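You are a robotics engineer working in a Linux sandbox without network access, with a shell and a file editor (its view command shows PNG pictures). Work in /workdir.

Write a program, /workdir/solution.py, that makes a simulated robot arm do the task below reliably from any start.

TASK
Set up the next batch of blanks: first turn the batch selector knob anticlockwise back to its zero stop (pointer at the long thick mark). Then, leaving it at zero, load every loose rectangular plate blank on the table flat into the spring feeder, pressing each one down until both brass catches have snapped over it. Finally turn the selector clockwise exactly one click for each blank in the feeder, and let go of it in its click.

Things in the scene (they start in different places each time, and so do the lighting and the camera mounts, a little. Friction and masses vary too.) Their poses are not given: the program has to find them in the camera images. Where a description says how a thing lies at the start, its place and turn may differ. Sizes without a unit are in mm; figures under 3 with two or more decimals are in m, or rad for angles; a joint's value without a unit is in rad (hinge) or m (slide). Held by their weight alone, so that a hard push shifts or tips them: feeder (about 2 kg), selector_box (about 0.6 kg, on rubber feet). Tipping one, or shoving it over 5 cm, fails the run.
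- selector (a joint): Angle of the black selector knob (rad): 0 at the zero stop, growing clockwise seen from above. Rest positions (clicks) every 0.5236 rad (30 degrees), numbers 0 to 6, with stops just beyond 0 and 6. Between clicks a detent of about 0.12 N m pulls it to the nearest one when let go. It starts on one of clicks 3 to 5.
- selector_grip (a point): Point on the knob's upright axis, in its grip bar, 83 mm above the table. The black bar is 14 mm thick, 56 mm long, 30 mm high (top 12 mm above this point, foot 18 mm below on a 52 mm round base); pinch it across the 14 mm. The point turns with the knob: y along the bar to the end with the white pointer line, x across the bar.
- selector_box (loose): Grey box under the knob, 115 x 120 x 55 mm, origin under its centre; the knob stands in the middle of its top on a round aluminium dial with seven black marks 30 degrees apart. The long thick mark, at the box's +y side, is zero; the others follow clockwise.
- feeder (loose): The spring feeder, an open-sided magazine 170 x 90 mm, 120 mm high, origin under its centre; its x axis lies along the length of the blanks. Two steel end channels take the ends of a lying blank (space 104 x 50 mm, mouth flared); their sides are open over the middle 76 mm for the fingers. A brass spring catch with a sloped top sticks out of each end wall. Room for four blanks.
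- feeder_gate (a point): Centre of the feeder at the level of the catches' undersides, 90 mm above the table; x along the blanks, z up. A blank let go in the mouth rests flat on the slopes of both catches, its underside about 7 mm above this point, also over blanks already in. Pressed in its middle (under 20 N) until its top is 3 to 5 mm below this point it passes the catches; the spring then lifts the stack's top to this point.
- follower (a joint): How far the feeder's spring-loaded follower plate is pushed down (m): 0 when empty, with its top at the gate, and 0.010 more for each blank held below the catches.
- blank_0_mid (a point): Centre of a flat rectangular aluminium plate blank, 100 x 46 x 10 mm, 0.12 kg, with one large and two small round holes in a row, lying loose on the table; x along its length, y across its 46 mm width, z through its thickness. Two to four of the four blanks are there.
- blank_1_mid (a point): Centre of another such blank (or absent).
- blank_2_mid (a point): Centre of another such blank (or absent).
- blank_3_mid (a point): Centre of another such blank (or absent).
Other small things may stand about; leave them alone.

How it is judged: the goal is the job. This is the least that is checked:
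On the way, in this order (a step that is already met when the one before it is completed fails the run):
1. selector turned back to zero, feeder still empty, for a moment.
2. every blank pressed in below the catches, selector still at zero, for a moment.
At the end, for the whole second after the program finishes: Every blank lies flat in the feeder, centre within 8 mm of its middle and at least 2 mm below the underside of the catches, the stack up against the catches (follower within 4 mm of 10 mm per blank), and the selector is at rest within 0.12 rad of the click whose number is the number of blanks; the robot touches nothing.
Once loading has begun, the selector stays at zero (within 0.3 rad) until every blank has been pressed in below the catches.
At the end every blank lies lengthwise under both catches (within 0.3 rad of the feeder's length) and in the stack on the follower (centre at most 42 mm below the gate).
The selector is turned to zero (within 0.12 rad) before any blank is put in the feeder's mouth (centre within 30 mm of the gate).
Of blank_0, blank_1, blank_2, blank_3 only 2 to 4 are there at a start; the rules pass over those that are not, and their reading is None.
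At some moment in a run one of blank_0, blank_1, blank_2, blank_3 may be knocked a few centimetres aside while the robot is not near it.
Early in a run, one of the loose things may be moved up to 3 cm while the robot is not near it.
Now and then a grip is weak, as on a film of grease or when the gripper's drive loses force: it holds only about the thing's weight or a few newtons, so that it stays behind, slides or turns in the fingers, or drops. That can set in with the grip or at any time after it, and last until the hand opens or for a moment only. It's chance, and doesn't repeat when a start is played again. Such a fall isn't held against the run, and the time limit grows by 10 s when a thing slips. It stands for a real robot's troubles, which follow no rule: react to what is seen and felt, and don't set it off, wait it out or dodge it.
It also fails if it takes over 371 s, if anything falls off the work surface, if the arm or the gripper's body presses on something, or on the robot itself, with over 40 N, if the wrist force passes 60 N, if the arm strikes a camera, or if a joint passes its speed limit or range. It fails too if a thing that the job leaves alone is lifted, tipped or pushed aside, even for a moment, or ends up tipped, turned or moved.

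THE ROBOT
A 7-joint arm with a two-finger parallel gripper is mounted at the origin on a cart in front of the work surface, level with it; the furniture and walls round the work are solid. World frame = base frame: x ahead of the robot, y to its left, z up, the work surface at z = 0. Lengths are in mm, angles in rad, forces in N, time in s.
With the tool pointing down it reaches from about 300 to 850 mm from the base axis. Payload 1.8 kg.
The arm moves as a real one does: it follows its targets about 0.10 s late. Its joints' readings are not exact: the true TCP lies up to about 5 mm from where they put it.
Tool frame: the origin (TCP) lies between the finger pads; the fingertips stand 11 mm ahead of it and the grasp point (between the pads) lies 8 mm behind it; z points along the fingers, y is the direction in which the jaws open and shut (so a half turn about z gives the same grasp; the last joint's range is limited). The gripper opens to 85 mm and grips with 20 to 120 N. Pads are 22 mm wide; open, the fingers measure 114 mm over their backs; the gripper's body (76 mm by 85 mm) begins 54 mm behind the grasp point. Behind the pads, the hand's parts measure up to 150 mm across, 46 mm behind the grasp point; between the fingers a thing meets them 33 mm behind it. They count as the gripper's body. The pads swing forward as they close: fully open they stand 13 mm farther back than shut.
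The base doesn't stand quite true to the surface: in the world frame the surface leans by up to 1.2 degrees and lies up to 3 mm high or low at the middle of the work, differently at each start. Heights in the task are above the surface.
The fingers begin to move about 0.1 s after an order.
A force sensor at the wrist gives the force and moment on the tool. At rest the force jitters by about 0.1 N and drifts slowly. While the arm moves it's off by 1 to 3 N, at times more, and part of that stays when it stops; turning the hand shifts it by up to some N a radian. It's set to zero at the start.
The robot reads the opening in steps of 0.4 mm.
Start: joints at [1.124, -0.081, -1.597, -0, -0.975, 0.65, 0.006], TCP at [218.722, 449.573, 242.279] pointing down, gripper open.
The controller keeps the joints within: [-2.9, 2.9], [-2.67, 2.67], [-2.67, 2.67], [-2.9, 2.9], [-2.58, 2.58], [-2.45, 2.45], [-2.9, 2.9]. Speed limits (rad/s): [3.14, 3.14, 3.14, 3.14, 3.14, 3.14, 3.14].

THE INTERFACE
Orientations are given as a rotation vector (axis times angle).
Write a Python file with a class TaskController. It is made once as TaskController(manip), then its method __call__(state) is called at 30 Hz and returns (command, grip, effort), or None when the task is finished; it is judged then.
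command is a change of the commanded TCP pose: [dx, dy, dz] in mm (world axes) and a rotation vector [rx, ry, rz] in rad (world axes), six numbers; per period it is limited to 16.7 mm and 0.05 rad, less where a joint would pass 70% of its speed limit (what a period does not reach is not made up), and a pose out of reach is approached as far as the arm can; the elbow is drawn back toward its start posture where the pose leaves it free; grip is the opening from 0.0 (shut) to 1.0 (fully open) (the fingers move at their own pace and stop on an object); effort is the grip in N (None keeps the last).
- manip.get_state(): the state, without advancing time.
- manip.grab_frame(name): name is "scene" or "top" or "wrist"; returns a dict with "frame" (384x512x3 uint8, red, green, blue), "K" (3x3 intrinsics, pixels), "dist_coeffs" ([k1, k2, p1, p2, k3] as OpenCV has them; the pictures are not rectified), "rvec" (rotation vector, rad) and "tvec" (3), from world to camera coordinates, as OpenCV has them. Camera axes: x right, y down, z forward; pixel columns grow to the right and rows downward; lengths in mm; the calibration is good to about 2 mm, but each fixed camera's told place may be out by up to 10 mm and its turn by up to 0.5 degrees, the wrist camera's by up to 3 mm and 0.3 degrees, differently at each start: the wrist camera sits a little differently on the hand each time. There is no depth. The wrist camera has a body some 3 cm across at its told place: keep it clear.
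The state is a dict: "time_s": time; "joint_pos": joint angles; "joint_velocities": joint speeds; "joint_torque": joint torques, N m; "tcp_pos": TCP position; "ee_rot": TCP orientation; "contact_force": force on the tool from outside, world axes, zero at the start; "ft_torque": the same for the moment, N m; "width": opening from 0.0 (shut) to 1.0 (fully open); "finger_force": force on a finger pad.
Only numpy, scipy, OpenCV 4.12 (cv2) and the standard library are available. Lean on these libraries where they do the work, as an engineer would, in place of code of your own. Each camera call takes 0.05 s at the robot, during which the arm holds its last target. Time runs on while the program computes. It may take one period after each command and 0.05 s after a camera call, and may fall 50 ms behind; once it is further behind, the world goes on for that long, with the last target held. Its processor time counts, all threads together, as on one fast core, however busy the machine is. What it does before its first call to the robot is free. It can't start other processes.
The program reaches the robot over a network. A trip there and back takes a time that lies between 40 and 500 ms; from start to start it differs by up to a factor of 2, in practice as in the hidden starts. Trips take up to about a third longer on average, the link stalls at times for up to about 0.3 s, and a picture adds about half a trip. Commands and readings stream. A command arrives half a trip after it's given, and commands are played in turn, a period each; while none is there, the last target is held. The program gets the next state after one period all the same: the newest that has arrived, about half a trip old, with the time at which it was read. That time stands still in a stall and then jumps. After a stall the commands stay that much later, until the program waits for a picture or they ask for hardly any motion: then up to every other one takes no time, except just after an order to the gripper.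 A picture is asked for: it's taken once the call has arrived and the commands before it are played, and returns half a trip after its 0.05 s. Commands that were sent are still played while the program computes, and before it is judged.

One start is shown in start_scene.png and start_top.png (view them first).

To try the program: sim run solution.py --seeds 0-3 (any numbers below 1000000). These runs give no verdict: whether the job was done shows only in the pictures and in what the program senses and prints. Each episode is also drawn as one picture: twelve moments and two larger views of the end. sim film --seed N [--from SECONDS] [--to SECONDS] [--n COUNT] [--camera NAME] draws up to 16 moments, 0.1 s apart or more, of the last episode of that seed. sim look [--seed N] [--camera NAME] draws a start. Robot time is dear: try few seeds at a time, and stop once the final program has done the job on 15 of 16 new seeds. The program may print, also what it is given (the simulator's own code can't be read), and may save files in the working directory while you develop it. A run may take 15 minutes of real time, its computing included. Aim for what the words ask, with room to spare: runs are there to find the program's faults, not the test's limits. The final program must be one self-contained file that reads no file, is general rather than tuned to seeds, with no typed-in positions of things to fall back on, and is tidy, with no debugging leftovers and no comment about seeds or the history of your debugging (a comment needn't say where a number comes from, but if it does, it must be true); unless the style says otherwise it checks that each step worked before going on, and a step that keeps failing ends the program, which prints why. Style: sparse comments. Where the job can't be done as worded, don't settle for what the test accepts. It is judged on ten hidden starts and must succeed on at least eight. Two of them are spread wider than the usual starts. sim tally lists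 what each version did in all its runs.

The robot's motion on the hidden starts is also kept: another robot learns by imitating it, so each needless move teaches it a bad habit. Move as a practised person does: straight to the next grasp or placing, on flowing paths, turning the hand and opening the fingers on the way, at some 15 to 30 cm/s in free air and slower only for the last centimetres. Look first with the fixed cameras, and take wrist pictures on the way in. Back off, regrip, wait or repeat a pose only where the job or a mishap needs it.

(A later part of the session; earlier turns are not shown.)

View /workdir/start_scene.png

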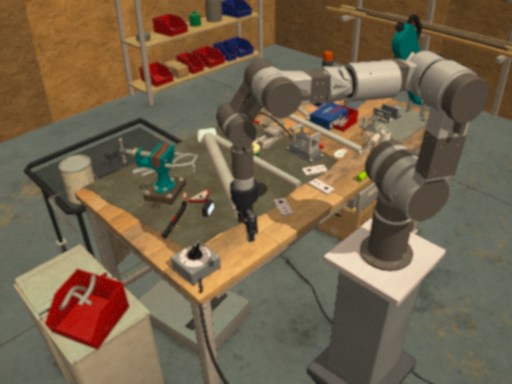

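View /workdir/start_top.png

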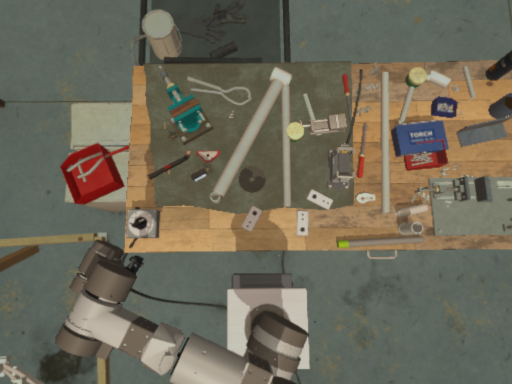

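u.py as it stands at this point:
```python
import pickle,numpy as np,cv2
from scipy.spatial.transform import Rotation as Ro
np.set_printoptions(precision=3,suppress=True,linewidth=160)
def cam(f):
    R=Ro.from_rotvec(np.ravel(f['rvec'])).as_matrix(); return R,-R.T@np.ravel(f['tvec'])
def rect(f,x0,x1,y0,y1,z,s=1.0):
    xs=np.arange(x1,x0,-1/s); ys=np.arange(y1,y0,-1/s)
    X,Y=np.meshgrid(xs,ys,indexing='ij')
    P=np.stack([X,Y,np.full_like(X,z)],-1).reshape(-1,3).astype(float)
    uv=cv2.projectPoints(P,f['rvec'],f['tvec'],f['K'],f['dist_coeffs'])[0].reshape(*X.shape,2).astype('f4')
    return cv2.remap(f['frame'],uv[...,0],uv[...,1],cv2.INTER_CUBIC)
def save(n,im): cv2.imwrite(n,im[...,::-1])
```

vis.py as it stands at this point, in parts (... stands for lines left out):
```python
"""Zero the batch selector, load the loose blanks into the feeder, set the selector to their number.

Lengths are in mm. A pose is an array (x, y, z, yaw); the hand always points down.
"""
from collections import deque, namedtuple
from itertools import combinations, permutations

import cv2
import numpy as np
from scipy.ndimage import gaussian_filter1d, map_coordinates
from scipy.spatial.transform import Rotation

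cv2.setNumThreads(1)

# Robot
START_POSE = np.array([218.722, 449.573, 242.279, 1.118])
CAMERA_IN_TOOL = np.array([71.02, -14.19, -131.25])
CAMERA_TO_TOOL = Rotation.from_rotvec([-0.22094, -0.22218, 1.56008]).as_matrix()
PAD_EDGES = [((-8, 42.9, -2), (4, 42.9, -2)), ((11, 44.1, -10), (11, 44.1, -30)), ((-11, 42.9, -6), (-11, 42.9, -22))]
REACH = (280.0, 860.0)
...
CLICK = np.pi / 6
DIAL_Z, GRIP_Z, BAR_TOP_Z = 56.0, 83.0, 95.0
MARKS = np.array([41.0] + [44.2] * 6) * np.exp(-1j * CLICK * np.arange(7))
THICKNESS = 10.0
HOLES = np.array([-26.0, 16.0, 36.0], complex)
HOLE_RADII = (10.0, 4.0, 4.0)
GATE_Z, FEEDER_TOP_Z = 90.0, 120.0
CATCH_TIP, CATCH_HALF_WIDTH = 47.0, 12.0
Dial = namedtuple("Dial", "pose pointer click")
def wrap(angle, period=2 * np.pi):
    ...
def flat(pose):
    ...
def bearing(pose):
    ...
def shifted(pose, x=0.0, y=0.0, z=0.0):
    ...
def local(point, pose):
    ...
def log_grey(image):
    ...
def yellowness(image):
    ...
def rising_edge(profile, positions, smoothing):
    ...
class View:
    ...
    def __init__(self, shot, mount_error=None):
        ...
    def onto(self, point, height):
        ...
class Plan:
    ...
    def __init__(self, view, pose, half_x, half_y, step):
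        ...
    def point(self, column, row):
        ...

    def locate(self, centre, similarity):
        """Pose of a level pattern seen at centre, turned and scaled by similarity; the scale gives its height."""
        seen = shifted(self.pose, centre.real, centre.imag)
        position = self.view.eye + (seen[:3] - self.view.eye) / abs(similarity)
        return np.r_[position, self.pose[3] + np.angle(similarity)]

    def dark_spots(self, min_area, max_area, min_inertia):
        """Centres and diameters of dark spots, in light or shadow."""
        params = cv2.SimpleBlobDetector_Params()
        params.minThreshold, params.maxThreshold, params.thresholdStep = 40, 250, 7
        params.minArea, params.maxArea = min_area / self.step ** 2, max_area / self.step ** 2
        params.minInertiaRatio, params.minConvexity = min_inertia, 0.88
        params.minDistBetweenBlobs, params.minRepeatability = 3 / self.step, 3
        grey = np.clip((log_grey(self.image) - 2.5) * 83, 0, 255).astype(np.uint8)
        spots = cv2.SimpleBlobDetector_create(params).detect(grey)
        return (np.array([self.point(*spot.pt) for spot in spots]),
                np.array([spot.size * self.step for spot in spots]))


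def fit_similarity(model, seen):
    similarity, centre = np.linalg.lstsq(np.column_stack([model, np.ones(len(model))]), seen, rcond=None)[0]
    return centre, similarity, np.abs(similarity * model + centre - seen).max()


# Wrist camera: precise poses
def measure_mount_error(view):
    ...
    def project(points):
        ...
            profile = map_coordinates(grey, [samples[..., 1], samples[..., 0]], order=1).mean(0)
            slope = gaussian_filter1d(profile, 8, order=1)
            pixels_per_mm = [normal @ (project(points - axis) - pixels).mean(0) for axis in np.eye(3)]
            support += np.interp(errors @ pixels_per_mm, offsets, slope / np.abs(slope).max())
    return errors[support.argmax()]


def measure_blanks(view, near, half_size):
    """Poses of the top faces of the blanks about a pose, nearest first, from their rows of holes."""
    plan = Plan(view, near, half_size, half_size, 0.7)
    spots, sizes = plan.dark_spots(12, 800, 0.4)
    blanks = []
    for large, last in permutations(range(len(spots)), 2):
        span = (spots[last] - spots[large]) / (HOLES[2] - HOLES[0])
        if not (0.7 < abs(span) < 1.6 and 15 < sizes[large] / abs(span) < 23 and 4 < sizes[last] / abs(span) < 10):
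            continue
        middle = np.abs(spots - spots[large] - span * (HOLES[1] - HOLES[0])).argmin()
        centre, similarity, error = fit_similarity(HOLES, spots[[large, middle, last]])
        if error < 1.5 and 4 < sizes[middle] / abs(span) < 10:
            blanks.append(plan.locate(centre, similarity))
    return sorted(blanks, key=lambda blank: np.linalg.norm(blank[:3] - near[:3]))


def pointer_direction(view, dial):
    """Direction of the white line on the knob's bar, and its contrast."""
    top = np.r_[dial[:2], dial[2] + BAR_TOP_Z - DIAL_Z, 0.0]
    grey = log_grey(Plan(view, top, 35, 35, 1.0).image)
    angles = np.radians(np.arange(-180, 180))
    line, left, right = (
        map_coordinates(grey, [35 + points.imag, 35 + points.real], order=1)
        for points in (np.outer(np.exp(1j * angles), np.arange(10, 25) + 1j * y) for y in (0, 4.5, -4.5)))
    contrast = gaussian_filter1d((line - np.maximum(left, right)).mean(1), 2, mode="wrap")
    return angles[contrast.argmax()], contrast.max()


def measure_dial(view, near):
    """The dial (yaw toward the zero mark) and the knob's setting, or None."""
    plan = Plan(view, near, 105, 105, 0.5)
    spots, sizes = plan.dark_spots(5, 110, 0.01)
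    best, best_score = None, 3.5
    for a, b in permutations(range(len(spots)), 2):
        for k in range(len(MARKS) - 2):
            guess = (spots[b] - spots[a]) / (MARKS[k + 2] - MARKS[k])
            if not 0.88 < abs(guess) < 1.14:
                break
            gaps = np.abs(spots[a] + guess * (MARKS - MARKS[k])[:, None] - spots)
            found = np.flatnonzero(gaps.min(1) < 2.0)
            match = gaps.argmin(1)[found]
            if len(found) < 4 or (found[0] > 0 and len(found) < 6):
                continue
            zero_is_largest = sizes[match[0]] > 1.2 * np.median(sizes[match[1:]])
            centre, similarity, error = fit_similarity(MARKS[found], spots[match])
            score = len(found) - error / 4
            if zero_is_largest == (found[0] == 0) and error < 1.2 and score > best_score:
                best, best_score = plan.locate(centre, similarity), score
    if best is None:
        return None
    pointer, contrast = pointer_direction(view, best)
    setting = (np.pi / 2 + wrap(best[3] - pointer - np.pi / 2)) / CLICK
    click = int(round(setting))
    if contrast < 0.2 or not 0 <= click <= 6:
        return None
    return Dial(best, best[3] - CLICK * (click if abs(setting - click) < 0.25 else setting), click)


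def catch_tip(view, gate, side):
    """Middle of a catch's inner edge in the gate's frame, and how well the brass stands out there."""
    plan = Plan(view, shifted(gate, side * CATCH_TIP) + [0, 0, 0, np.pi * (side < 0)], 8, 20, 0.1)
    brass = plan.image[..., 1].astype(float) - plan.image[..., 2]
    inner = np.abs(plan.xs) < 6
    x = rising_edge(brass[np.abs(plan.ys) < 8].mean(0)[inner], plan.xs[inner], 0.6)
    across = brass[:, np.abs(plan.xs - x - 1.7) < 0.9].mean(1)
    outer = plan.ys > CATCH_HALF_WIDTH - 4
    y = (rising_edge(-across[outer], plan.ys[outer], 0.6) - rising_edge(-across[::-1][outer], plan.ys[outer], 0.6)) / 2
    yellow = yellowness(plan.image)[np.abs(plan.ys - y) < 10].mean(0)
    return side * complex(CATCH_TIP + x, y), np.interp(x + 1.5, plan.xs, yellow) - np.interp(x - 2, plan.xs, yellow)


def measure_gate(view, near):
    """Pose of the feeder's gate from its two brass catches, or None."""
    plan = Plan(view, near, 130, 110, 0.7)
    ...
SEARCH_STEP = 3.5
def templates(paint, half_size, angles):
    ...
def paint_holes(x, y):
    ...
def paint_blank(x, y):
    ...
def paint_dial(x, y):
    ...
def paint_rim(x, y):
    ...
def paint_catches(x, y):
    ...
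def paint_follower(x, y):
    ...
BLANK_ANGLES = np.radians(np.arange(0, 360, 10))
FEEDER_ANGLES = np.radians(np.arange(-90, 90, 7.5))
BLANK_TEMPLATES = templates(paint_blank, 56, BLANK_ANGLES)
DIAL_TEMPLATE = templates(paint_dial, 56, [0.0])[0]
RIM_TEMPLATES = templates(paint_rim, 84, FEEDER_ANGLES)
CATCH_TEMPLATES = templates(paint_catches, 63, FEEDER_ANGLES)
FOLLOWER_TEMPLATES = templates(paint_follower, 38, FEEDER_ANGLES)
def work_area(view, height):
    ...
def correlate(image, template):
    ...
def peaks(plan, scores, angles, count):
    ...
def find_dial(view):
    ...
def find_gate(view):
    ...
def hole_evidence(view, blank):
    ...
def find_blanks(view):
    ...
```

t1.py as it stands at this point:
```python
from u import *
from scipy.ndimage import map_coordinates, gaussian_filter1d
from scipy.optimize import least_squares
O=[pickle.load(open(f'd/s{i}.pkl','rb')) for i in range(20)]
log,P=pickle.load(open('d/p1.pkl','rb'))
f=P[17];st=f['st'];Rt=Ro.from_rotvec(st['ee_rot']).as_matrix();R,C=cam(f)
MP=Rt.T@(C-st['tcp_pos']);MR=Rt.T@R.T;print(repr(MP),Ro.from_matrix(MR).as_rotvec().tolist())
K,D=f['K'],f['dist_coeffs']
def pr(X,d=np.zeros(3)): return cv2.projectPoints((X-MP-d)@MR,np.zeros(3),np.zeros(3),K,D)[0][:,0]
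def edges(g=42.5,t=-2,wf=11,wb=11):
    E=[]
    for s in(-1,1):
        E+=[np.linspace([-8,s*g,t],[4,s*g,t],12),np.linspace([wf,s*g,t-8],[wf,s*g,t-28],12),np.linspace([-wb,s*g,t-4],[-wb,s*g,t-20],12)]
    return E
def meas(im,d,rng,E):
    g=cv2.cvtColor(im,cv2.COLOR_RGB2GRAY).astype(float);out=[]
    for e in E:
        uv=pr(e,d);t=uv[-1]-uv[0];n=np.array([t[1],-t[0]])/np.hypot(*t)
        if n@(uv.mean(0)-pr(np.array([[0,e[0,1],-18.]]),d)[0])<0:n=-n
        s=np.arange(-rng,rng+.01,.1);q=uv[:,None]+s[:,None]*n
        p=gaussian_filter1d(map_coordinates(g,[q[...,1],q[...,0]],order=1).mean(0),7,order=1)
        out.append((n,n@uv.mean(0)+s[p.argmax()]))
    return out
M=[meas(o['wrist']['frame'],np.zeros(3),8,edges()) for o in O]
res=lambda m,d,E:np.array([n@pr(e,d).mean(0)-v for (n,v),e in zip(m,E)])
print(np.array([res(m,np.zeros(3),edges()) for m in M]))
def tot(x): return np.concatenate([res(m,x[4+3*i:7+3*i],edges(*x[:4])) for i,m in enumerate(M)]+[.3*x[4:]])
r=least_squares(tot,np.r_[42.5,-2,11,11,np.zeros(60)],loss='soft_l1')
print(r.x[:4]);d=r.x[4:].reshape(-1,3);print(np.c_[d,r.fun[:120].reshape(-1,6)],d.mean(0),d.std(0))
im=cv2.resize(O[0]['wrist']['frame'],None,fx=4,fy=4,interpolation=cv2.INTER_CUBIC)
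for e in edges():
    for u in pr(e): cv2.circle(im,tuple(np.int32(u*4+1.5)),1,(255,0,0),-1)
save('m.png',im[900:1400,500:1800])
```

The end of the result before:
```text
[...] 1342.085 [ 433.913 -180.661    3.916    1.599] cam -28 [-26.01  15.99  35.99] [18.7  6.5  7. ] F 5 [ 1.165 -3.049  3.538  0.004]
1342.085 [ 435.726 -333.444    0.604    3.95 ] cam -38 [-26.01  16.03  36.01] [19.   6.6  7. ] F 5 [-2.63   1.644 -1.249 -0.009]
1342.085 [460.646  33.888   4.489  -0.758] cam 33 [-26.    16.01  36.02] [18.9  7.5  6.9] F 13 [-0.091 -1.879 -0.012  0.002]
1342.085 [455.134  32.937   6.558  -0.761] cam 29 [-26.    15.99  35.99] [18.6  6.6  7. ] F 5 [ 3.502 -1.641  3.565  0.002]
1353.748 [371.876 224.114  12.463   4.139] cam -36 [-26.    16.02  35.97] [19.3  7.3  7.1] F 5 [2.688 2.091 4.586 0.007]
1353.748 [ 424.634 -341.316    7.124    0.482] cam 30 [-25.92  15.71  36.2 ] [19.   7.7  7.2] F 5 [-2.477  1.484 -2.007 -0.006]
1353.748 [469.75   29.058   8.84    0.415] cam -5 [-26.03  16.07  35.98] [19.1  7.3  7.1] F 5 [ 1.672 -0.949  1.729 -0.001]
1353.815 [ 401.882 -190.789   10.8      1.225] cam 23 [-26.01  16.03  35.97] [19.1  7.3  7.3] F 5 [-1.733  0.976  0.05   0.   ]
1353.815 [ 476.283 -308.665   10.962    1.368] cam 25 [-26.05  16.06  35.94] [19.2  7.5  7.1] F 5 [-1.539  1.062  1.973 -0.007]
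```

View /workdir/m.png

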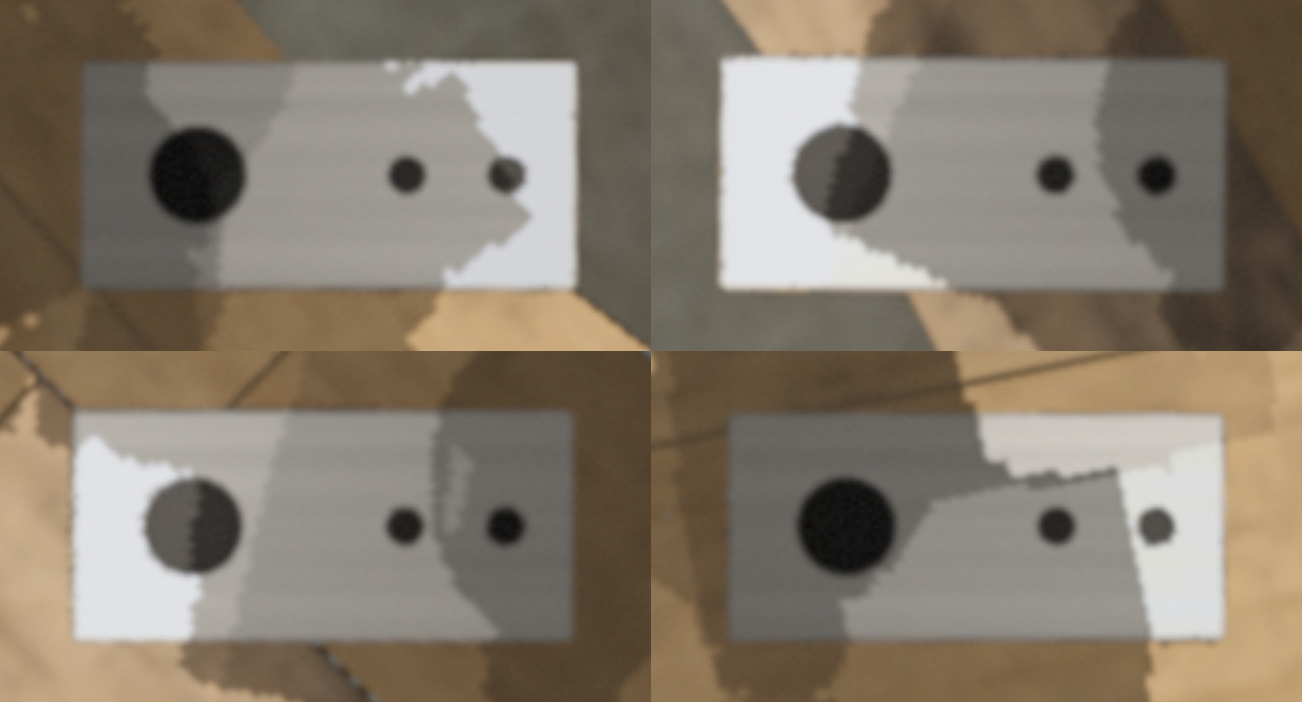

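```bash
cd /workdir; cp vis.py vis_old.py; python3 - <<'E'
s=open('vis.py').read()
a=s.index("    def dark_spots");b=s.index("def fit_similarity")
s=s[:a]+'''    def sample(self, picture, points):
        pixels = (points - self.point(0, 0)) / self.step
        return map_coordinates(picture, [pixels.imag, pixels.real], order=1)


'''+s[b:]
a=s.index("def measure_blanks");b=s.index("def pointer_direction")
s=s[:a]+'''def hole_candidates(plan, grey, radius):
    """Centres of dark discs, by the directions of the edges round them: shadows don't alter those."""
    gradient = [cv2.Sobel(grey, cv2.CV_32F, *order, scale=1 / (8 * plan.step)) for order in ((1, 0), (0, 1))]
    strength = np.hypot(*gradient) + 0.05
    reach = int((radius + 3) / plan.step)
    y, x = np.mgrid[-reach:reach + 1, -reach:reach + 1] * plan.step
    distance = np.hypot(x, y) + 1e-6
    ring = np.exp(-0.5 * ((distance - radius) / (0.4 + 0.08 * radius)) ** 2)
    response = sum(cv2.filter2D(part / strength, -1, ring * axis / distance / ring.sum())
                   for part, axis in zip(gradient, (x, y)))
    rows, columns = np.nonzero((response > 0.36) & (response == cv2.dilate(response, np.ones((9, 9), np.uint8))))
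    return plan.point(columns, rows)


def hole_centre(plan, grey, centre, radius):
    rays = np.exp(2j * np.pi * np.arange(36) / 36)
    radii = np.arange(0.75 * radius - 1.2, 1.25 * radius + 1.2, 0.05)
    design = np.column_stack([np.ones(len(rays)), rays.real, rays.imag])
    for _ in range(2):
        profiles = plan.sample(grey, centre + np.outer(rays, radii))
        rim = radii[gaussian_filter1d(profiles, 10, order=1, mode="nearest").argmax(1)]
        fit = least_squares(lambda circle: design @ circle - rim, [np.median(rim), 0, 0], lambda _: design.copy(),
                            loss="cauchy", f_scale=0.25, ftol=1e-3)
        centre += complex(*fit.x[1:])
    return centre


def measure_blanks(view, near, half_size):
    """Poses of the top faces of the blanks about a pose, nearest first, from their rows of holes."""
    plan = Plan(view, near, half_size, half_size, 0.7)
    grey = cv2.GaussianBlur(log_grey(plan.image), (0, 0), 0.7)
    large_holes, small_holes = (hole_candidates(plan, grey, radius) for radius in HOLE_RADII[:2])
    blanks = []
    for large, (middle, last) in product(large_holes, permutations(small_holes, 2)):
        span = (last - large) / (HOLES[2] - HOLES[0])
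        if 0.7 < abs(span) < 1.3 and abs(large + span * (HOLES[1] - HOLES[0]) - middle) < 3.5:
            centres = [hole_centre(plan, grey, *hole) for hole in zip((large, middle, last), HOLE_RADII)]
            centre, similarity, error = fit_similarity(HOLES, np.array(centres))
            if error < 2:
                blanks.append(plan.locate(centre, similarity))
    return sorted(blanks, key=lambda blank: np.linalg.norm(blank[:3] - near[:3]))


'''+s[b:]
a=s.index("def pointer_direction");b=s.index("def catch_tip")
s=s[:a]+'''def pointer_direction(view, dial):
    """Direction of the white line on the knob's bar, and its contrast."""
    plan = Plan(view, np.r_[dial[:2], dial[2] + BAR_TOP_Z - DIAL_Z, 0.0], 35, 35, 1.0)
    grey = log_grey(plan.image)
    angles = np.radians(np.arange(-180, 180))
    line, left, right = (plan.sample(grey, np.outer(np.exp(1j * angles), np.arange(10, 25) + 1j * y))
                         for y in (0, 4.5, -4.5))
    contrast = gaussian_filter1d((line - np.maximum(left, right)).mean(1), 2, mode="wrap")
    return angles[contrast.argmax()], contrast.max()


def mark_candidates(plan):
    """Centres and areas of small dark marks."""
    grey = cv2.GaussianBlur(log_grey(plan.image), (0, 0), 1)
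    darkness = cv2.morphologyEx(grey, cv2.MORPH_BLACKHAT, cv2.getStructuringElement(cv2.MORPH_ELLIPSE, (15, 15)))
    local_peak = cv2.dilate(darkness, np.ones((17, 17), np.uint8))
    mask = (darkness > 0.5 * local_peak) & (local_peak > 0.3)
    _, _, stats, centres = cv2.connectedComponentsWithStats(mask.astype(np.uint8))
    areas = stats[:, cv2.CC_STAT_AREA] * plan.step ** 2
    keep = (areas > 7) & (areas < 90)
    return plan.point(*centres[keep].T), areas[keep]


def measure_dial(view, near):
    """The dial (yaw toward the zero mark) and the knob's setting, or None."""
    plan = Plan(view, near, 105, 105, 0.5)
    spots, areas = mark_candidates(plan)
    best, best_score = None, 0.0
    for a, b in permutations(spots, 2):
        if not 0.88 < abs(b - a) / abs(MARKS[3] - MARKS[1]) < 1.14:
            continue
        for k in range(1, len(MARKS) - 2):
            gaps = np.abs(a + (b - a) / (MARKS[k + 2] - MARKS[k]) * (MARKS - MARKS[k])[:, None] - spots)
            found = np.flatnonzero(gaps.min(1) < 1.5)
            match = gaps.argmin(1)[found]
            zero_seen = found[0] == 0 and areas[match[0]] > 1.4 * np.median(areas[match[1:]])
            if len(found) < (5 if zero_seen else 6):
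                continue
            centre, similarity, error = fit_similarity(MARKS[found], spots[match])
            score = len(found) + zero_seen - error
            if score > best_score:
                best, best_score = plan.locate(centre, similarity), score
    if best is None:
        return None
    pointer, contrast = pointer_direction(view, best)
    setting = (np.pi / 2 + wrap(best[3] - pointer - np.pi / 2)) / CLICK
    click = int(round(setting))
    if contrast < 0.2 or not 0 <= click <= 6:
        return None
    return Dial(best, best[3] - CLICK * (click if abs(setting - click) < 0.25 else setting), click)


'''+s[b:]
s=s.replace("combinations, permutations","combinations, permutations, product").replace("from scipy.spatial","from scipy.optimize import least_squares\nfrom scipy.spatial")
open('vis.py','w').write(s)
E
cat > t6.py <<'E'
from u import *
from vis import *
import vis_old as old
import glob,sys,time
for k in sorted(glob.glob('d/r_*')):
  log,P,e=pickle.load(open(k,'rb'));print(k)
  for f in P:
    w=f['where'];v=View(f,e);t=time.process_time()
    if 'read_dial' in w:
      d=measure_dial(v,f['dial']);t=time.process_time()-t;o=old.measure_dial(v,f['dial'])
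      print('  dial',d and (d.pose,d.click,d.pose-o.pose,round(np.degrees(wrap(pointer_direction(v,d.pose)[0]-d.pointer)),1)),'%.3f'%t);continue
    if 'inspect' in w: near=shifted(f['pose'],45);near[2]=10;h=128
    elif 'carry' in w: near=shifted(v.hand,z=-1.5);h=70
    elif 'rise' in w: near=f['gate'];h=70
    else: continue
    B=measure_blanks(v,near,h);t=time.process_time()-t;O=old.measure_blanks(v,near,h)
    print('  ',w.split('/')[-2][:7],len(B),len(O),B and ((B[0]-near)[:3],B[0]-O[0]),'%.3f'%t)
E
python3 t6.py
```

```text
d/r_1311.383.pkl
  dial (array([467.746, 379.849,  60.151,   2.118]), 5, array([-0.026,  0.013, -0.589,  0.001]), np.float64(-0.3)) 0.030
  dial (array([468.158, 378.781,  59.957,   2.118]), 0, array([-0.044,  0.02 ,  0.296,  0.   ]), np.float64(1.7)) 0.024
   inspect 7 1 (array([-4.562, -4.729, -0.895]), array([ 0.301,  0.096, -0.604, -0.002])) 0.233
   carry 4 1 (array([-0.188, -0.025, -0.633]), array([ 0.001, -0.007, -0.018,  0.001])) 0.081
   rise_an 1 1 (array([-0.074, -0.364, -0.758]), array([-0.052, -0.103, -1.564, -0.001])) 0.046
   inspect 5 2 (array([-7.011, -1.529, -7.091]), array([0.648, 0.807, 3.446, 0.006])) 0.200
   carry 1 1 (array([ 1.15 , -0.25 ,  0.811]), array([0.403, 0.014, 0.536, 0.001])) 0.044
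   rise_an 1 1 (array([ 1.187,  0.055, -1.269]), array([ 0.08 ,  0.015,  0.243, -0.   ])) 0.043
   inspect 7 1 (array([-7.39 , -2.087, -6.618]), array([0.304, 0.485, 1.975, 0.001])) 0.217
   carry 1 1 (array([ 0.632, -0.141,  1.001]), array([0.297, 0.006, 0.368, 0.001])) 0.051
   rise_an 1 1 (array([1.126, 0.199, 0.17 ]), array([0.067, 0.018, 0.251, 0.001])) 0.057
   inspect 2 1 (array([-5.571, -0.883, -2.732]), array([-0.007, -0.014, -0.106,  0.   ])) 0.148
   carry 2 1 (array([0.461, 0.102, 1.339]), array([0.024, 0.001, 0.018, 0.   ])) 0.062
   rise_an 1 1 (array([ 0.225, -0.479,  0.067]), array([-0.005, -0.101, -1.278, -0.001])) 0.048
  dial (array([468.135, 378.673,  59.821,   2.118]), 0, array([-0.334,  0.177,  0.968, -0.001]), np.float64(1.6)) 0.023
  dial (array([467.432, 379.496,  59.574,   2.12 ]), 4, array([-0.004, -0.047, -0.159,  0.001]), np.float64(-0.5)) 0.020
d/r_1312.613.pkl
  dial (array([487.525, 426.398,  55.057,   1.219]), 5, array([ 0.016, -0.032, -0.113,  0.001]), np.float64(1.2)) 0.021
  dial (array([486.479, 425.205,  55.409,   1.221]), 0, array([-0.008,  0.055,  0.09 , -0.001]), np.float64(-0.9)) 0.017
   inspect 2 1 (array([ 7.541, -4.541,  1.353]), array([ 0.005, -0.008, -0.203, -0.   ])) 0.146
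   carry 1 1 (array([-0.003,  0.172,  1.229]), array([ 0.611, -0.034,  0.768,  0.002])) 0.039
   rise_an 1 1 (array([ 0.844,  0.031, -0.947]), array([ 0.072,  0.03 ,  0.03 , -0.001])) 0.038
   inspect 1 1 (array([ 7.434, -5.912,  1.271]), array([ 0.095, -0.081, -1.779, -0.004])) 0.122
   carry 1 1 (array([-0.209,  0.119, -1.372]), array([-0.013, -0.015, -0.091,  0.   ])) 0.051
   rise_an 1 1 (array([-0.056,  0.164, -0.211]), array([ 0.017, -0.009, -0.446, -0.001])) 0.043
   inspect 2 1 (array([-2.559, 11.407,  3.013]), array([ 0.051, -0.01 , -0.953, -0.001])) 0.126
   carry 1 1 (array([ 0.724, -0.128, -0.24 ]), array([ 0.635, -0.047,  0.837, -6.281])) 0.041
   rise_an 1 1 (array([-0.155,  0.785, -0.166]), array([ 0.075,  0.002, -0.308, -0.   ])) 0.041
  dial (array([486.334, 425.204,  55.159,   1.22 ]), 0, array([ 0.027, -0.031, -0.535, -0.   ]), np.float64(-1.9)) 0.016
  dial (array([486.736, 426.177,  54.73 ,   1.219]), 3, array([-0.052,  0.004, -0.291, -0.   ]), np.float64(2.2)) 0.017
d/r_1318.869.pkl
  dial (array([385.244, 435.233,  60.038,   1.608]), 4, array([ 0.032,  0.184,  0.277, -0.003]), np.float64(-1.1)) 0.021
  dial (array([384.501, 434.256,  60.666,   1.607]), 0, array([ 0.241,  0.069, -1.452, -0.004]), np.float64(-0.1)) 0.015
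   inspect 1 1 (array([-8.395, -5.239,  2.288]), array([-0.029,  0.065,  0.218,  0.   ])) 0.127
   carry 1 1 (array([-0.118,  0.048,  0.155]), array([ 0.127, -0.003,  0.141, -6.282])) 0.056
   rise_an 1 1 (array([ 0.75 , -0.173,  0.84 ]), array([ 0.072,  0.023,  0.13 , -6.282])) 0.041
   inspect 1 1 (array([-8.   , -2.467, -1.843]), array([ 0.021, -0.048,  0.17 , -0.   ])) 0.118
   carry 1 1 (array([-0.256,  0.228,  0.563]), array([ 0.266, -0.106,  0.393,  6.281])) 0.040
   rise_an 1 1 (array([0.259, 0.158, 0.152]), array([0.054, 0.025, 0.157, 0.001])) 0.041
   inspect 3 1 (array([-4.676, -2.488, -4.343]), array([-0.041, -0.014, -1.851, -0.004])) 0.137
   carry 1 1 (array([-0.631,  0.101, -3.039]), array([0.412, 0.013, 0.593, 0.003])) 0.043
   rise_an 1 1 (array([-0.64 ,  0.549, -0.065]), array([ 0.002,  0.009, -0.06 ,  0.   ])) 0.040
   inspect 1 1 (array([-5.022, -4.167,  1.136]), array([ 0.026,  0.018, -0.052, -0.001])) 0.124
   inspect 1 1 (array([-0.925, -2.044,  0.826]), array([ 0.005,  0.016, -0.081,  0.   ])) 0.120
   carry 1 1 (array([-0.26 ,  0.153,  0.611]), array([ 0.473, -0.008,  0.66 ,  0.003])) 0.039
   rise_an 1 1 (array([ 0.606,  0.262, -0.199]), array([-0.001,  0.007, -0.118,  0.   ])) 0.041
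  dial (array([384.425, 434.262,  60.67 ,   1.608]), 0, array([ 0.01 , -0.082,  0.061,  0.002]), np.float64(-0.1)) 0.016
  dial (array([385.403, 435.193,  61.788,   1.609]), 4, array([ 0.046, -0.041,  0.608,  0.001]), np.float64(-0.2)) 0.018
d/r_1330.535.pkl
  dial (array([407.461, 403.034,  54.94 ,   1.397]), 4, array([-0.014,  0.003, -0.123,  0.   ]), np.float64(1.0)) 0.021
  dial (array([406.986, 401.927,  54.35 ,   1.4  ]), 0, array([-0.005, -0.043, -0.217,  0.001]), np.float64(-3.2)) 0.026
   inspect 3 1 (array([  4.026, -15.431,  -0.829]), array([-0.02 , -0.036, -0.183,  0.001])) 0.145
   inspect 1 1 (array([ 4.446,  0.574, -0.738]), array([-0.021, -0.01 , -0.069, -0.   ])) 0.108
   inspect 1 1 (array([ 5.19 ,  0.479, -0.953]), array([-0.031, -0.035, -0.191,  0.001])) 0.107
   carry 1 1 (array([0.306, 0.305, 1.382]), array([ 0.32 ,  0.04 ,  0.391, -0.001])) 0.040
   rise_an 1 1 (array([ 0.539, -0.077, -0.137]), array([-0.047, -0.116, -1.188,  0.001])) 0.039
   inspect 1 1 (array([  4.998, -17.632,  -1.848]), array([ 0.102, -0.266, -0.978, -0.009])) 0.106
   carry 1 1 (array([-0.15 ,  0.062,  0.151]), array([0.37 , 0.047, 0.608, 0.003])) 0.041
   rise_an 1 1 (array([-0.09 , -0.055, -1.166]), array([-0.044, -0.136, -1.161,  0.001])) 0.042
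   inspect 2 1 (array([  3.736, -14.352,  -0.206]), array([-0.007, -0.   , -0.141,  0.001])) 0.118
   carry 1 1 (array([-0.315,  0.158,  1.103]), array([ 0.363,  0.053,  0.443, -0.002])) 0.042
   rise_an 1 1 (array([ 0.372,  0.086, -1.097]), array([-0.059, -0.123, -1.234,  0.   ])) 0.040
   inspect 1 1 (array([  4.438, -13.836,  -0.946]), array([ 0.078, -0.15 , -1.211,  0.001])) 0.119
   carry 2 1 (array([0.14 , 0.226, 0.033]), array([ 0.186, -0.099,  0.213,  0.005])) 0.062
   rise_an 1 1 (array([-0.164, -0.569, -2.413]), array([-0.019, -0.105, -1.059,  0.001])) 0.042
  dial (array([406.934, 401.927,  54.379,   1.399]), 0, array([-0.   , -0.069, -0.249,  0.001]), np.float64(-3.2)) 0.016
  dial (array([407.428, 403.056,  54.721,   1.397]), 4, array([-0.028,  0.004, -0.235,  0.001]), np.float64(1.9)) 0.015
d/r_1332.244.pkl
  dial (array([486.165, 357.889,  53.052,   1.307]), 5, array([-0.021, -0.018, -0.146,  0.   ]), np.float64(-1.9)) 0.022
  dial (array([485.107, 357.055,  52.242,   1.305]), 0, array([-0.027,  0.018, -0.306,  0.002]), np.float64(2.2)) 0.021
   inspect 1 1 (array([-3.329,  6.552, -6.482]), array([-0.04 ,  0.063,  0.264, -0.   ])) 0.138
   carry 1 1 (array([0.538, 0.226, 0.836]), array([ 0.184, -0.018,  0.561,  0.003])) 0.043
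   rise_an 1 1 (array([ 0.648, -0.217,  0.679]), array([0.122, 0.114, 0.079, 0.002])) 0.042
   inspect 3 1 (array([-3.159,  6.534, -8.164]), array([-0.029, -0.414, -0.898, -0.003])) 0.133
   carry 3 1 (array([-0.723,  0.047, -1.063]), array([0.153, 0.078, 0.483, 0.   ])) 0.064
   rise_an 1 1 (array([-0.584, -0.172, -0.201]), array([0.374, 0.194, 0.689, 0.002])) 0.041
  dial (array([485.185, 356.927,  52.142,   1.303]), 0, array([-0.053, -0.121, -0.5  , -0.001]), np.float64(2.3)) 0.018
  dial (array([485.212, 357.53 ,  51.902,   1.305]), 2, array([-0.074, -0.087, -0.081, -0.   ]), np.float64(0.3)) 0.016
d/r_1332.365.pkl
  dial (array([391.819, 299.712,  51.815,   1.695]), 3, array([-0.03 ,  0.015, -0.413, -0.   ]), np.float64(1.9)) 0.029
  dial (array([392.281, 299.901,  52.899,   1.697]), 0, array([ 0.019,  0.047, -0.02 , -0.   ]), np.float64(-0.2)) 0.017
   inspect 9 1 (array([ 1.085,  2.443, -2.111]), array([-0.01 ,  0.074, -0.959, -0.003])) 0.245
   carry 4 1 (array([-0.15 ,  0.059,  0.28 ]), array([ 0.27 ,  0.076,  0.397, -0.001])) 0.095
   rise_an 2 1 (array([ 0.466, -0.277, -1.195]), array([-0.004, -0.007, -0.12 ,  0.001])) 0.065
   inspect 1 1 (array([-2.27 ,  1.752, -1.96 ]), array([-0.007,  0.005, -0.231,  0.   ])) 0.152
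   carry 2 1 (array([0.412, 0.148, 0.705]), array([0.637, 0.235, 0.982, 0.001])) 0.065
   rise_an 1 1 (array([ 0.222, -0.063, -0.166]), array([ 0.015,  0.005, -0.046,  0.   ])) 0.051
   inspect 4 1 (array([-1.046,  1.356, -1.847]), array([ 0.074,  0.111,  0.071, -0.002])) 0.195
   carry 2 1 (array([0.028, 0.109, 0.603]), array([0.234, 0.016, 0.302, 6.282])) 0.061
   rise_an 1 1 (array([ 0.063, -0.045,  0.195]), array([ 0.01 ,  0.005, -0.112,  0.001])) 0.047
  dial (array([392.246, 299.847,  53.062,   1.697]), 0, array([ 0.016,  0.053,  0.08 , -0.001]), np.float64(-0.2)) 0.021
  dial (array([391.669, 299.777,  52.618,   1.696]), 3, array([0.013, 0.017, 0.097, 0.   ]), np.float64(1.8)) 0.021
d/r_1333.121.pkl
  dial (array([466.481, 404.975,  58.395,   1.254]), 3, array([-0.031, -0.011, -0.131, -0.   ]), np.float64(-0.9)) 0.018
  dial (array([466.796, 404.834,  57.784,   1.25 ]), 0, array([-0.051,  0.109,  0.325, -0.   ]), np.float64(-0.6)) 0.019
   inspect 4 2 (array([-0.903, -1.524, -1.311]), array([ 0.135, -0.096,  0.646, -0.006])) 0.165
   inspect 3 2 (array([-0.963,  0.187, -1.827]), array([ 0.035, -0.03 , -0.049, -0.002])) 0.152
   carry 2 1 (array([-0.153, -0.106,  1.496]), array([0.155, 0.008, 0.234, 0.002])) 0.055
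   rise_an 1 1 (array([ 0.878, -0.298, -1.104]), array([-0.018, -0.009, -0.283,  0.   ])) 0.046
   inspect 3 1 (array([-0.48 , -4.444, -9.052]), array([-0.012,  0.022, -0.245, -0.   ])) 0.162
   carry 1 1 (array([-0.382, -0.154, -0.121]), array([0.117, 0.02 , 0.15 , 0.001])) 0.042
   rise_an 1 1 (array([ 0.021, -0.292,  0.006]), array([ 0.   , -0.001, -0.112,  0.   ])) 0.056
   inspect 3 1 (array([-0.558, -2.63 , -5.775]), array([-0.331,  0.005, -0.509,  0.011])) 0.169
   carry 2 1 (array([ 0.54 , -0.002,  1.241]), array([0.157, 0.01 , 0.225, 0.001])) 0.062
   rise_an 1 1 (array([ 0.034, -0.513, -0.331]), array([-0.016, -0.009, -0.263,  0.   ])) 0.043
   inspect 2 1 (array([-1.951, -1.536, -2.781]), array([ 0.133, -0.372, -0.2  ,  0.002])) 0.136
   carry 2 1 (array([ 0.078, -0.074,  0.615]), array([0.141, 0.018, 0.187, 0.001])) 0.054
   rise_an 1 1 (array([ 0.425, -0.347, -0.26 ]), array([-0.014, -0.016, -0.275, -0.   ])) 0.054
  dial (array([466.712, 404.811,  58.193,   1.252]), 0, array([-0.032,  0.073,  0.228,  0.001]), np.float64(-0.7)) 0.020
  dial (array([466.469, 405.26 ,  58.345,   1.255]), 4, array([-0.013,  0.016,  0.158, -0.   ]), np.float64(-0.9)) 0.015
d/r_1337.606.pkl
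  dial (array([415.764, 427.139,  51.681,  -4.531]), 3, array([ 0.04 ,  0.042,  0.106, -0.   ]), np.float64(0.6)) 0.017
  dial (array([415.205, 426.929,  50.914,  -4.53 ]), 0, array([-0.016,  0.063,  0.16 , -0.001]), np.float64(-3.5)) 0.016
   inspect 1 1 (array([-10.919,  -7.567,  -2.279]), array([-0.008, -0.024, -0.374,  0.001])) 0.112
   carry 1 1 (array([-0.488,  0.112,  0.173]), array([-0.082, -0.068, -0.376,  0.   ])) 0.042
   rise_an 1 1 (array([-0.04 , -0.387, -1.201]), array([-0.013, -0.048, -0.445,  0.   ])) 0.041
   inspect 1 1 (array([-13.304,  -3.216,  -0.104]), array([-0.028, -0.015, -0.226,  0.   ])) 0.115
   carry 1 1 (array([-0.495,  0.129,  0.337]), array([0.117, 0.033, 0.101, 0.   ])) 0.041
   rise_an 1 1 (array([ 0.092,  0.094, -0.313]), array([-0.009, -0.004, -0.15 , -0.   ])) 0.042
   inspect 1 1 (array([-14.165,  -5.118,   1.988]), array([ 0.018,  0.022, -0.036, -0.001])) 0.106
   carry 1 1 (array([0.127, 0.105, 0.385]), array([ 0.12 ,  0.035,  0.098, -0.   ])) 0.045
   rise_an 1 1 (array([0.01 , 0.2  , 0.055]), array([ 0.01 , -0.007, -0.113, -0.   ])) 0.041
   inspect 1 1 (array([-12.769,  -7.141,  -1.966]), array([-0.008, -0.053, -0.549, -0.   ])) 0.107
   carry 1 1 (array([-0.466,  0.017,  0.336]), array([-0.136, -0.091, -0.45 ,  0.001])) 0.046
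   rise_an 1 1 (array([ 0.368, -0.239, -0.53 ]), array([-0.004, -0.047, -0.55 ,  0.001])) 0.041
  dial (array([415.261, 427.037,  51.318,  -4.528]), 0, array([-0.062,  0.009,  0.293,  0.   ]), np.float64(-3.5)) 0.016
  dial (array([415.729, 426.941,  51.459,  -4.531]), 4, array([-0.014,  0.037, -0.027, -0.001]), np.float64(2.6)) 0.015
d/r_1342.085.pkl
  dial (array([409.118, 416.672,  57.39 ,   1.576]), 4, array([-0.023,  0.067, -0.252, -0.002]), np.float64(-0.3)) 0.017
  dial (array([409.432, 416.335,  56.955,   1.576]), 0, array([-0.045,  0.019,  0.183, -0.   ]), np.float64(0.7)) 0.018
   inspect 3 1 (array([-10.181,  -9.135,  -2.241]), array([0.046, 0.044, 0.863, 0.002])) 0.144
   carry 3 1 (array([-0.371,  0.127,  2.259]), array([0.042, 0.011, 0.014, 0.   ])) 0.078
   rise_an 3 1 (array([ 1.432, -0.971, -0.535]), array([ 0.045,  0.225, -0.377, -0.009])) 0.097
   inspect 6 1 (array([-9.049, -3.674, -5.527]), array([-0.227,  0.589, -2.351,  0.001])) 0.199
   inspect 1 1 (array([ 0.294, -0.596, -6.168]), array([ 0.024,  0.02 , -0.064,  0.   ])) 0.127
   carry 2 1 (array([-0.068,  0.126,  0.607]), array([ 0.613, -0.007,  0.779, -6.281])) 0.053
   rise_an 2 1 (array([ 0.238, -0.179, -0.881]), array([ 0.136,  0.134,  0.364, -0.002])) 0.090
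   inspect 1 1 (array([-12.273,  -4.878,  -9.345]), array([0.01 , 0.056, 0.091, 0.   ])) 0.127
   carry 4 1 (array([-0.319, -0.099, -0.275]), array([0.428, 0.026, 0.562, 0.002])) 0.083
   rise_an 1 1 (array([0.772, 0.108, 1.092]), array([ 0.166,  0.247,  0.526, -0.006])) 0.061
   inspect 2 1 (array([-11.645,  -5.052,  -3.824]), array([0.218, 0.062, 1.747, 0.002])) 0.131
   inspect 1 1 (array([-1.276, -0.229, -3.533]), array([ 0.024,  0.043, -0.06 , -0.001])) 0.111
   carry 2 1 (array([-0.246,  0.058,  0.607]), array([0.04 , 0.006, 0.009, 0.   ])) 0.049
   rise_an 4 1 (array([ 0.486, -0.237,  0.116]), array([ 0.064,  0.273, -0.485, -0.011])) 0.112
  dial (array([409.508, 416.473,  57.021,   1.576]), 0, array([-0.066,  0.085,  0.258, -0.001]), np.float64(0.7)) 0.018
  dial (array([409.14 , 416.663,  57.866,   1.578]), 4, array([ 0.179, -0.225,  1.169,  0.002]), np.float64(-0.4)) 0.018
d/r_1353.748.pkl
  dial (array([407.932, 398.579,  59.014,   2.391]), 4, array([ 0.028, -0.018, -0.17 , -0.   ]), np.float64(-2.0)) 0.017
  dial (array([408.27 , 397.534,  58.804,   2.39 ]), 0, array([ 0.047, -0.064, -0.056,  0.001]), np.float64(-0.9)) 0.016
   inspect 2 1 (array([-2.632, -7.367,  2.63 ]), array([ 0.001,  0.04 ,  0.25 , -0.   ])) 0.123
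   carry 1 1 (array([-0.164,  0.088,  0.538]), array([ 0.029, -0.013,  0.022,  0.   ])) 0.041
   rise_an 1 1 (array([ 0.409, -0.093,  0.268]), array([-0.003, -0.03 , -0.014, -0.001])) 0.043
   inspect 2 1 (array([-2.152, -5.825, -2.666]), array([ 0.214, -0.027,  0.187, -0.002])) 0.184
   carry 2 1 (array([ 0.423, -0.002,  0.85 ]), array([-0.026, -0.003, -0.054,  0.   ])) 0.058
   rise_an 1 1 (array([ 0.505,  0.127, -0.407]), array([ 0.025, -0.003, -0.056,  0.   ])) 0.075
   inspect 3 1 (array([ 42.757, -13.412,  -1.261]), array([ 0.02 , -0.004, -0.263, -0.   ])) 0.161
   carry 1 1 (array([-0.095,  0.168,  1.509]), array([ 0.013,  0.004, -0.002,  0.   ])) 0.042
   rise_an 1 1 (array([1.066, 0.192, 0.077]), array([ 0.001,  0.004, -0.081,  0.   ])) 0.051
  dial (array([408.253, 397.589,  58.243,   2.389]), 0, array([ 0.045, -0.018, -0.306,  0.   ]), np.float64(-0.9)) 0.016
  dial (array([407.686, 398.295,  58.96 ,   2.391]), 3, array([ 0.012, -0.063, -0.244,  0.   ]), np.float64(-2.0)) 0.022
d/r_1353.815.pkl
  dial (array([500.731, 379.373,  57.281,   1.237]), 5, array([ 0.037,  0.017, -0.034, -0.   ]), np.float64(3.2)) 0.032
  dial (array([499.532, 378.485,  57.09 ,   1.238]), 0, array([-0.017, -0.005, -0.004,  0.001]), np.float64(-2.9)) 0.019
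   inspect 3 1 (array([-4.09 ,  4.693,  0.529]), array([ 0.03 , -0.011, -0.272, -0.001])) 0.160
   carry 1 1 (array([0.353, 0.035, 0.695]), array([ 0.033,  0.015,  0.007, -0.   ])) 0.049
   rise_an 1 1 (array([ 0.528,  0.066, -0.502]), array([-0.003,  0.002, -0.181, -0.   ])) 0.042
   inspect 4 1 (array([-6.578,  2.351, -0.472]), array([ 0.136,  0.012, -1.481,  0.002])) 0.153
   carry 1 1 (array([ 0.52 ,  0.028, -1.381]), array([ 0.011,  0.01 , -0.036, -0.   ])) 0.053
   rise_an 1 1 (array([-0.538,  0.24 , -0.355]), array([ 0.   ,  0.003, -0.169, -0.   ])) 0.052
  dial (array([499.584, 378.531,  56.942,   1.237]), 0, array([ 0.131,  0.042, -0.694, -0.002]), np.float64(-2.9)) 0.017
  dial (array([499.774, 379.194,  57.653,   1.237]), 2, array([ 0.038,  0.027,  0.102, -0.   ]), np.float64(0.1)) 0.017
```

```bash
cd /workdir; python3 - <<'E'
s=open('vis.py').read()
a=s.index("def hole_candidates");b=s.index("def pointer_direction")
s=s[:a]+'''def hole_candidates(plan, radius):
    """Centres and scores of dark discs, by the directions of the edges round them: shadows don't alter those."""
    grey = cv2.GaussianBlur(log_grey(plan.image), (0, 0), 0.7)
    gradient = [cv2.Sobel(grey, cv2.CV_32F, *order, scale=1 / (8 * plan.step)) for order in ((1, 0), (0, 1))]
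    strength = np.hypot(*gradient) + 0.05
    reach = int((radius + 3) / plan.step)
    y, x = np.mgrid[-reach:reach + 1, -reach:reach + 1] * plan.step
    distance = np.hypot(x, y) + 1e-6
    ring = np.exp(-0.5 * ((distance - radius) / (0.4 + 0.08 * radius)) ** 2)
    response = sum(cv2.filter2D(part / strength, -1, ring * axis / distance / ring.sum())
                   for part, axis in zip(gradient, (x, y)))
    rows, columns = np.nonzero((response > 0.36) & (response == cv2.dilate(response, np.ones((13, 13), np.uint8))))
    return list(zip(plan.point(columns, rows), response[rows, columns]))


def hole_centre(plan, centre, radius):
    grey = cv2.cvtColor(plan.image, cv2.COLOR_RGB2GRAY).astype(np.float32)
    rays = np.exp(2j * np.pi * np.arange(36) / 36)
    radii = np.arange(0.75 * radius - 1.2, 1.25 * radius + 1.2, 0.05)
    design = np.column_stack([np.ones(len(rays)), rays.real, rays.imag])
    for _ in range(2):
        profiles = plan.sample(grey, centre + np.outer(rays, radii))
        rim = radii[gaussian_filter1d(profiles, 10, order=1, mode="nearest").argmax(1)]
        fit = least_squares(lambda circle: design @ circle - rim, [np.median(rim), 0, 0], lambda _: design.copy(),
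                            loss="cauchy", f_scale=0.25, ftol=1e-3)
        centre += complex(*fit.x[1:])
    return centre


def measure_blanks(view, near, half_size):
    """Poses of the top faces of the blanks about a pose, nearest first, from their rows of holes."""
    plan = Plan(view, near, half_size, half_size, 0.7)
    large_holes, small_holes = (hole_candidates(plan, radius) for radius in HOLE_RADII[:2])
    blanks = []
    for large, large_score in large_holes:
        rows = []
        for (middle, middle_score), (last, last_score) in permutations(small_holes, 2):
            span = (last - large) / (HOLES[2] - HOLES[0])
            misfit = abs(large + span * (HOLES[1] - HOLES[0]) - middle)
            if 0.7 < abs(span) < 1.3 and misfit < 3:
                rows.append((large_score + middle_score + last_score - 0.1 * misfit, (large, middle, last)))
        score, holes = max(rows, key=lambda row: row[0], default=(0, None))
        if holes: DBG.append(round(float(score),2))
        if score > 1.3:
            centres = [hole_centre(plan, *hole) for hole in zip(holes, HOLE_RADII)]
            centre, similarity, error = fit_similarity(HOLES, np.array(centres))
            if error < 1.5:
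                blanks.append(plan.locate(centre, similarity))
    return sorted(blanks, key=lambda blank: np.linalg.norm(blank[:3] - near[:3]))
DBG=[]

'''+s[b:]
s=s.replace("combinations, permutations, product","combinations, permutations")
open('vis.py','w').write(s)
s=open('t6.py').read()
s=s.replace("if 'read_dial' in w:","DBG.clear()\n    if 'read_dial' in w: continue\n    if 0:").replace("B and ((B[0]-near)[:3],B[0]-O[0]),","B and ((B[0]-near)[2].round(1),(B[0]-O[0])[2].round(1)),DBG,")
open('t6.py','w').write(s)
E
python3 t6.py | sed 's/np.float64//g'
```

```text
d/r_1311.383.pkl
   inspect 1 1 ((-1.0), (-0.7)) [1.02, 2.3, 1.16] 0.134
   carry 1 1 ((-0.6), (0.0)) [2.42] 0.055
   rise_an 1 1 ((-0.8), (-1.6)) [2.26] 0.046
   inspect 2 2 ((-7.3), (3.2)) [1.05, 1.12, 2.24, 2.29] 0.168
   carry 1 1 ((0.8), (0.5)) [2.44] 0.046
   rise_an 1 1 ((-1.3), (0.2)) [2.28] 0.045
   inspect 1 1 ((-6.9), (1.7)) [1.14, 0.85, 2.22] 0.128
   carry 1 1 ((1.1), (0.4)) [2.45] 0.044
   rise_an 1 1 ((0.1), (0.2)) [2.3] 0.043
   inspect 1 1 ((-2.7), (-0.1)) [1.14, 2.29] 0.121
   carry 1 1 ((1.4), (0.1)) [2.41] 0.058
   rise_an 1 1 ((0.1), (-1.3)) [2.24] 0.041
d/r_1312.613.pkl
   inspect 1 1 ((1.2), (-0.3)) [1.0, 2.3] 0.122
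   carry 1 1 ((1.2), (0.8)) [2.29] 0.039
   rise_an 1 1 ((-1.0), (-0.0)) [2.23] 0.039
   inspect 1 1 ((1.3), (-1.8)) [2.24] 0.133
   carry 1 1 ((-1.3), (-0.0)) [2.23] 0.043
   rise_an 1 1 ((-0.3), (-0.5)) [2.28] 0.052
   inspect 1 1 ((2.8), (-1.2)) [1.15, 2.22] 0.115
   carry 1 1 ((-0.2), (0.9)) [2.3] 0.041
   rise_an 1 1 ((-0.3), (-0.4)) [2.26] 0.041
d/r_1318.869.pkl
   inspect 1 1 ((2.2), (0.2)) [2.33] 0.134
   carry 1 1 ((0.2), (0.2)) [2.45] 0.049
   rise_an 1 1 ((0.7), (-0.0)) [2.39] 0.047
   inspect 1 1 ((-2.0), (0.0)) [2.35] 0.133
   carry 1 1 ((0.6), (0.4)) [2.44] 0.048
   rise_an 1 1 ((0.0), (0.0)) [2.34] 0.047
   inspect 1 1 ((-4.4), (-1.9)) [2.24, 1.12] 0.134
   carry 1 1 ((-3.0), (0.6)) [2.32] 0.047
   rise_an 1 1 ((-0.1), (-0.1)) [2.33] 0.047
   inspect 1 1 ((1.0), (-0.2)) [2.36] 0.131
   inspect 1 1 ((0.7), (-0.2)) [2.31] 0.126
   carry 1 1 ((0.6), (0.7)) [2.43] 0.047
   rise_an 1 1 ((-0.2), (-0.1)) [2.31] 0.046
d/r_1330.535.pkl
   inspect 1 1 ((-0.9), (-0.3)) [2.2, 0.93] 0.122
   inspect 1 1 ((-0.8), (-0.1)) [2.17] 0.124
   inspect 1 1 ((-1.1), (-0.4)) [2.17] 0.123
   carry 1 1 ((1.3), (0.3)) [2.32] 0.047
   rise_an 1 1 ((-0.4), (-1.4)) [2.19] 0.048
   inspect 1 1 ((-2.0), (-1.1)) [2.15] 0.129
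   carry 1 1 ((0.2), (0.7)) [2.31] 0.047
   rise_an 1 1 ((-1.3), (-1.3)) [2.17] 0.046
   inspect 2 1 ((-0.3), (-0.2)) [2.17, 1.43] 0.140
   carry 1 1 ((1.1), (0.5)) [2.32] 0.046
   rise_an 1 1 ((-1.3), (-1.4)) [2.17] 0.047
   inspect 1 1 ((-1.0), (-1.3)) [2.13] 0.126
   carry 1 1 ((0.1), (0.3)) [2.25] 0.048
   rise_an 1 1 ((-2.4), (-1.1)) [2.13] 0.046
d/r_1332.244.pkl
   inspect 1 1 ((-6.7), (0.1)) [2.31] 0.105
   carry 1 1 ((0.8), (0.5)) [2.41] 0.038
   rise_an 1 1 ((0.8), (0.2)) [2.2] 0.039
   inspect 1 1 ((-8.2), (-0.9)) [2.14, 1.25] 0.119
   carry 1 1 ((-1.1), (0.5)) [1.2, 2.33] 0.039
   rise_an 1 1 ((-0.3), (0.5)) [2.25] 0.037
d/r_1332.365.pkl
   inspect 2 1 ((-2.1), (-1.0)) [0.97, 1.21, 2.26, 1.39] 0.136
   carry 1 1 ((0.4), (0.5)) [2.39] 0.044
   rise_an 1 1 ((-1.2), (-0.2)) [2.25] 0.039
   inspect 1 1 ((-1.9), (-0.2)) [2.23] 0.113
   carry 1 1 ((0.7), (1.0)) [2.43] 0.042
   rise_an 1 1 ((-0.2), (-0.1)) [2.28] 0.040
   inspect 1 1 ((-2.0), (-0.1)) [0.89, 2.24] 0.113
   carry 1 1 ((0.6), (0.3)) [2.46] 0.039
   rise_an 1 1 ((0.1), (-0.2)) [2.31] 0.039
d/r_1333.121.pkl
   inspect 2 2 ((-1.4), (0.6)) [2.3, 1.16, 2.23] 0.141
   inspect 2 2 ((-1.7), (0.1)) [2.26, 1.05, 2.31] 0.135
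   carry 1 1 ((1.6), (0.3)) [2.43] 0.045
   rise_an 1 1 ((-1.1), (-0.2)) [2.21] 0.044
   inspect 2 1 ((-9.1), (-0.3)) [1.12, 2.14, 1.49] 0.134
   carry 1 1 ((-0.1), (0.2)) [2.35] 0.044
   rise_an 1 1 ((-0.0), (-0.2)) [2.2] 0.049
   inspect 1 1 ((-5.8), (-0.5)) [1.19, 2.12] 0.126
   carry 1 1 ((1.3), (0.3)) [2.43] 0.054
   rise_an 1 1 ((-0.3), (-0.3)) [2.21] 0.048
   inspect 1 1 ((-2.8), (-0.2)) [1.28, 2.29] 0.129
   carry 1 1 ((0.6), (0.2)) [2.38] 0.047
   rise_an 1 1 ((-0.2), (-0.2)) [2.19] 0.052
d/r_1337.606.pkl
   inspect 1 1 ((-2.3), (-0.4)) [2.15] 0.121
   carry 1 1 ((0.2), (-0.3)) [2.23] 0.045
   rise_an 1 1 ((-1.2), (-0.5)) [2.11] 0.045
   inspect 1 1 ((-0.1), (-0.2)) [2.18] 0.129
   carry 1 1 ((0.4), (0.1)) [2.26] 0.045
   rise_an 1 1 ((-0.3), (-0.2)) [2.15] 0.053
   inspect 1 1 ((2.0), (-0.0)) [2.2] 0.127
   carry 1 1 ((0.4), (0.1)) [2.27] 0.045
   rise_an 1 1 ((-0.0), (-0.2)) [2.14] 0.042
   inspect 1 1 ((-1.9), (-0.5)) [2.16] 0.121
   carry 1 1 ((0.4), (-0.4)) [2.25] 0.074
   rise_an 1 1 ((-0.6), (-0.6)) [2.13] 0.065
d/r_1342.085.pkl
   inspect 1 1 ((-2.1), (1.0)) [1.1, 2.29] 0.110
   carry 1 1 ((2.3), (0.0)) [2.45] 0.041
   rise_an 1 1 ((-0.5), (-0.4)) [2.37, 1.22] 0.041
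   inspect 1 1 ((-5.6), (-2.5)) [1.12, 2.21] 0.112
   inspect 1 1 ((-6.2), (-0.1)) [2.18] 0.110
   carry 1 1 ((0.6), (0.8)) [2.33] 0.040
   rise_an 1 1 ((-0.8), (0.5)) [0.92, 2.35, 1.17] 0.042
   inspect 1 1 ((-9.4), (-0.0)) [2.23] 0.112
   carry 1 1 ((-0.3), (0.6)) [2.31] 0.042
   rise_an 1 1 ((0.9), (0.4)) [0.99, 2.34] 0.041
   inspect 1 1 ((-3.9), (1.7)) [1.25, 2.25] 0.110
   inspect 1 1 ((-3.5), (-0.1)) [2.25] 0.156
   carry 1 1 ((0.7), (0.1)) [2.41] 0.048
   rise_an 1 1 ((0.2), (-0.4)) [0.93, 2.36, 1.17] 0.051
d/r_1353.748.pkl
   inspect 1 1 ((2.6), (0.2)) [2.43] 0.135
   carry 1 1 ((0.5), (0.0)) [2.39] 0.041
   rise_an 1 1 ((0.2), (-0.1)) [2.34] 0.049
   inspect 1 1 ((-2.7), (0.1)) [0.93, 2.23] 0.138
   carry 1 1 ((1.0), (0.1)) [2.47] 0.058
   rise_an 1 1 ((-0.4), (-0.1)) [2.27] 0.058
   inspect 1 1 ((-1.3), (-0.3)) [1.0, 2.31] 0.158
   carry 1 1 ((1.6), (0.1)) [2.48] 0.056
   rise_an 1 1 ((0.1), (-0.1)) [2.27] 0.061
d/r_1353.815.pkl
   inspect 1 1 ((0.6), (-0.2)) [1.2, 2.27] 0.112
   carry 1 1 ((0.7), (0.0)) [2.38] 0.040
   rise_an 1 1 ((-0.5), (-0.2)) [2.26] 0.039
   inspect 1 1 ((-0.5), (-1.5)) [1.05, 1.25, 2.25] 0.102
   carry 1 1 ((-1.3), (0.0)) [2.33] 0.041
   rise_an 1 1 ((-0.4), (-0.2)) [2.26] 0.040
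```

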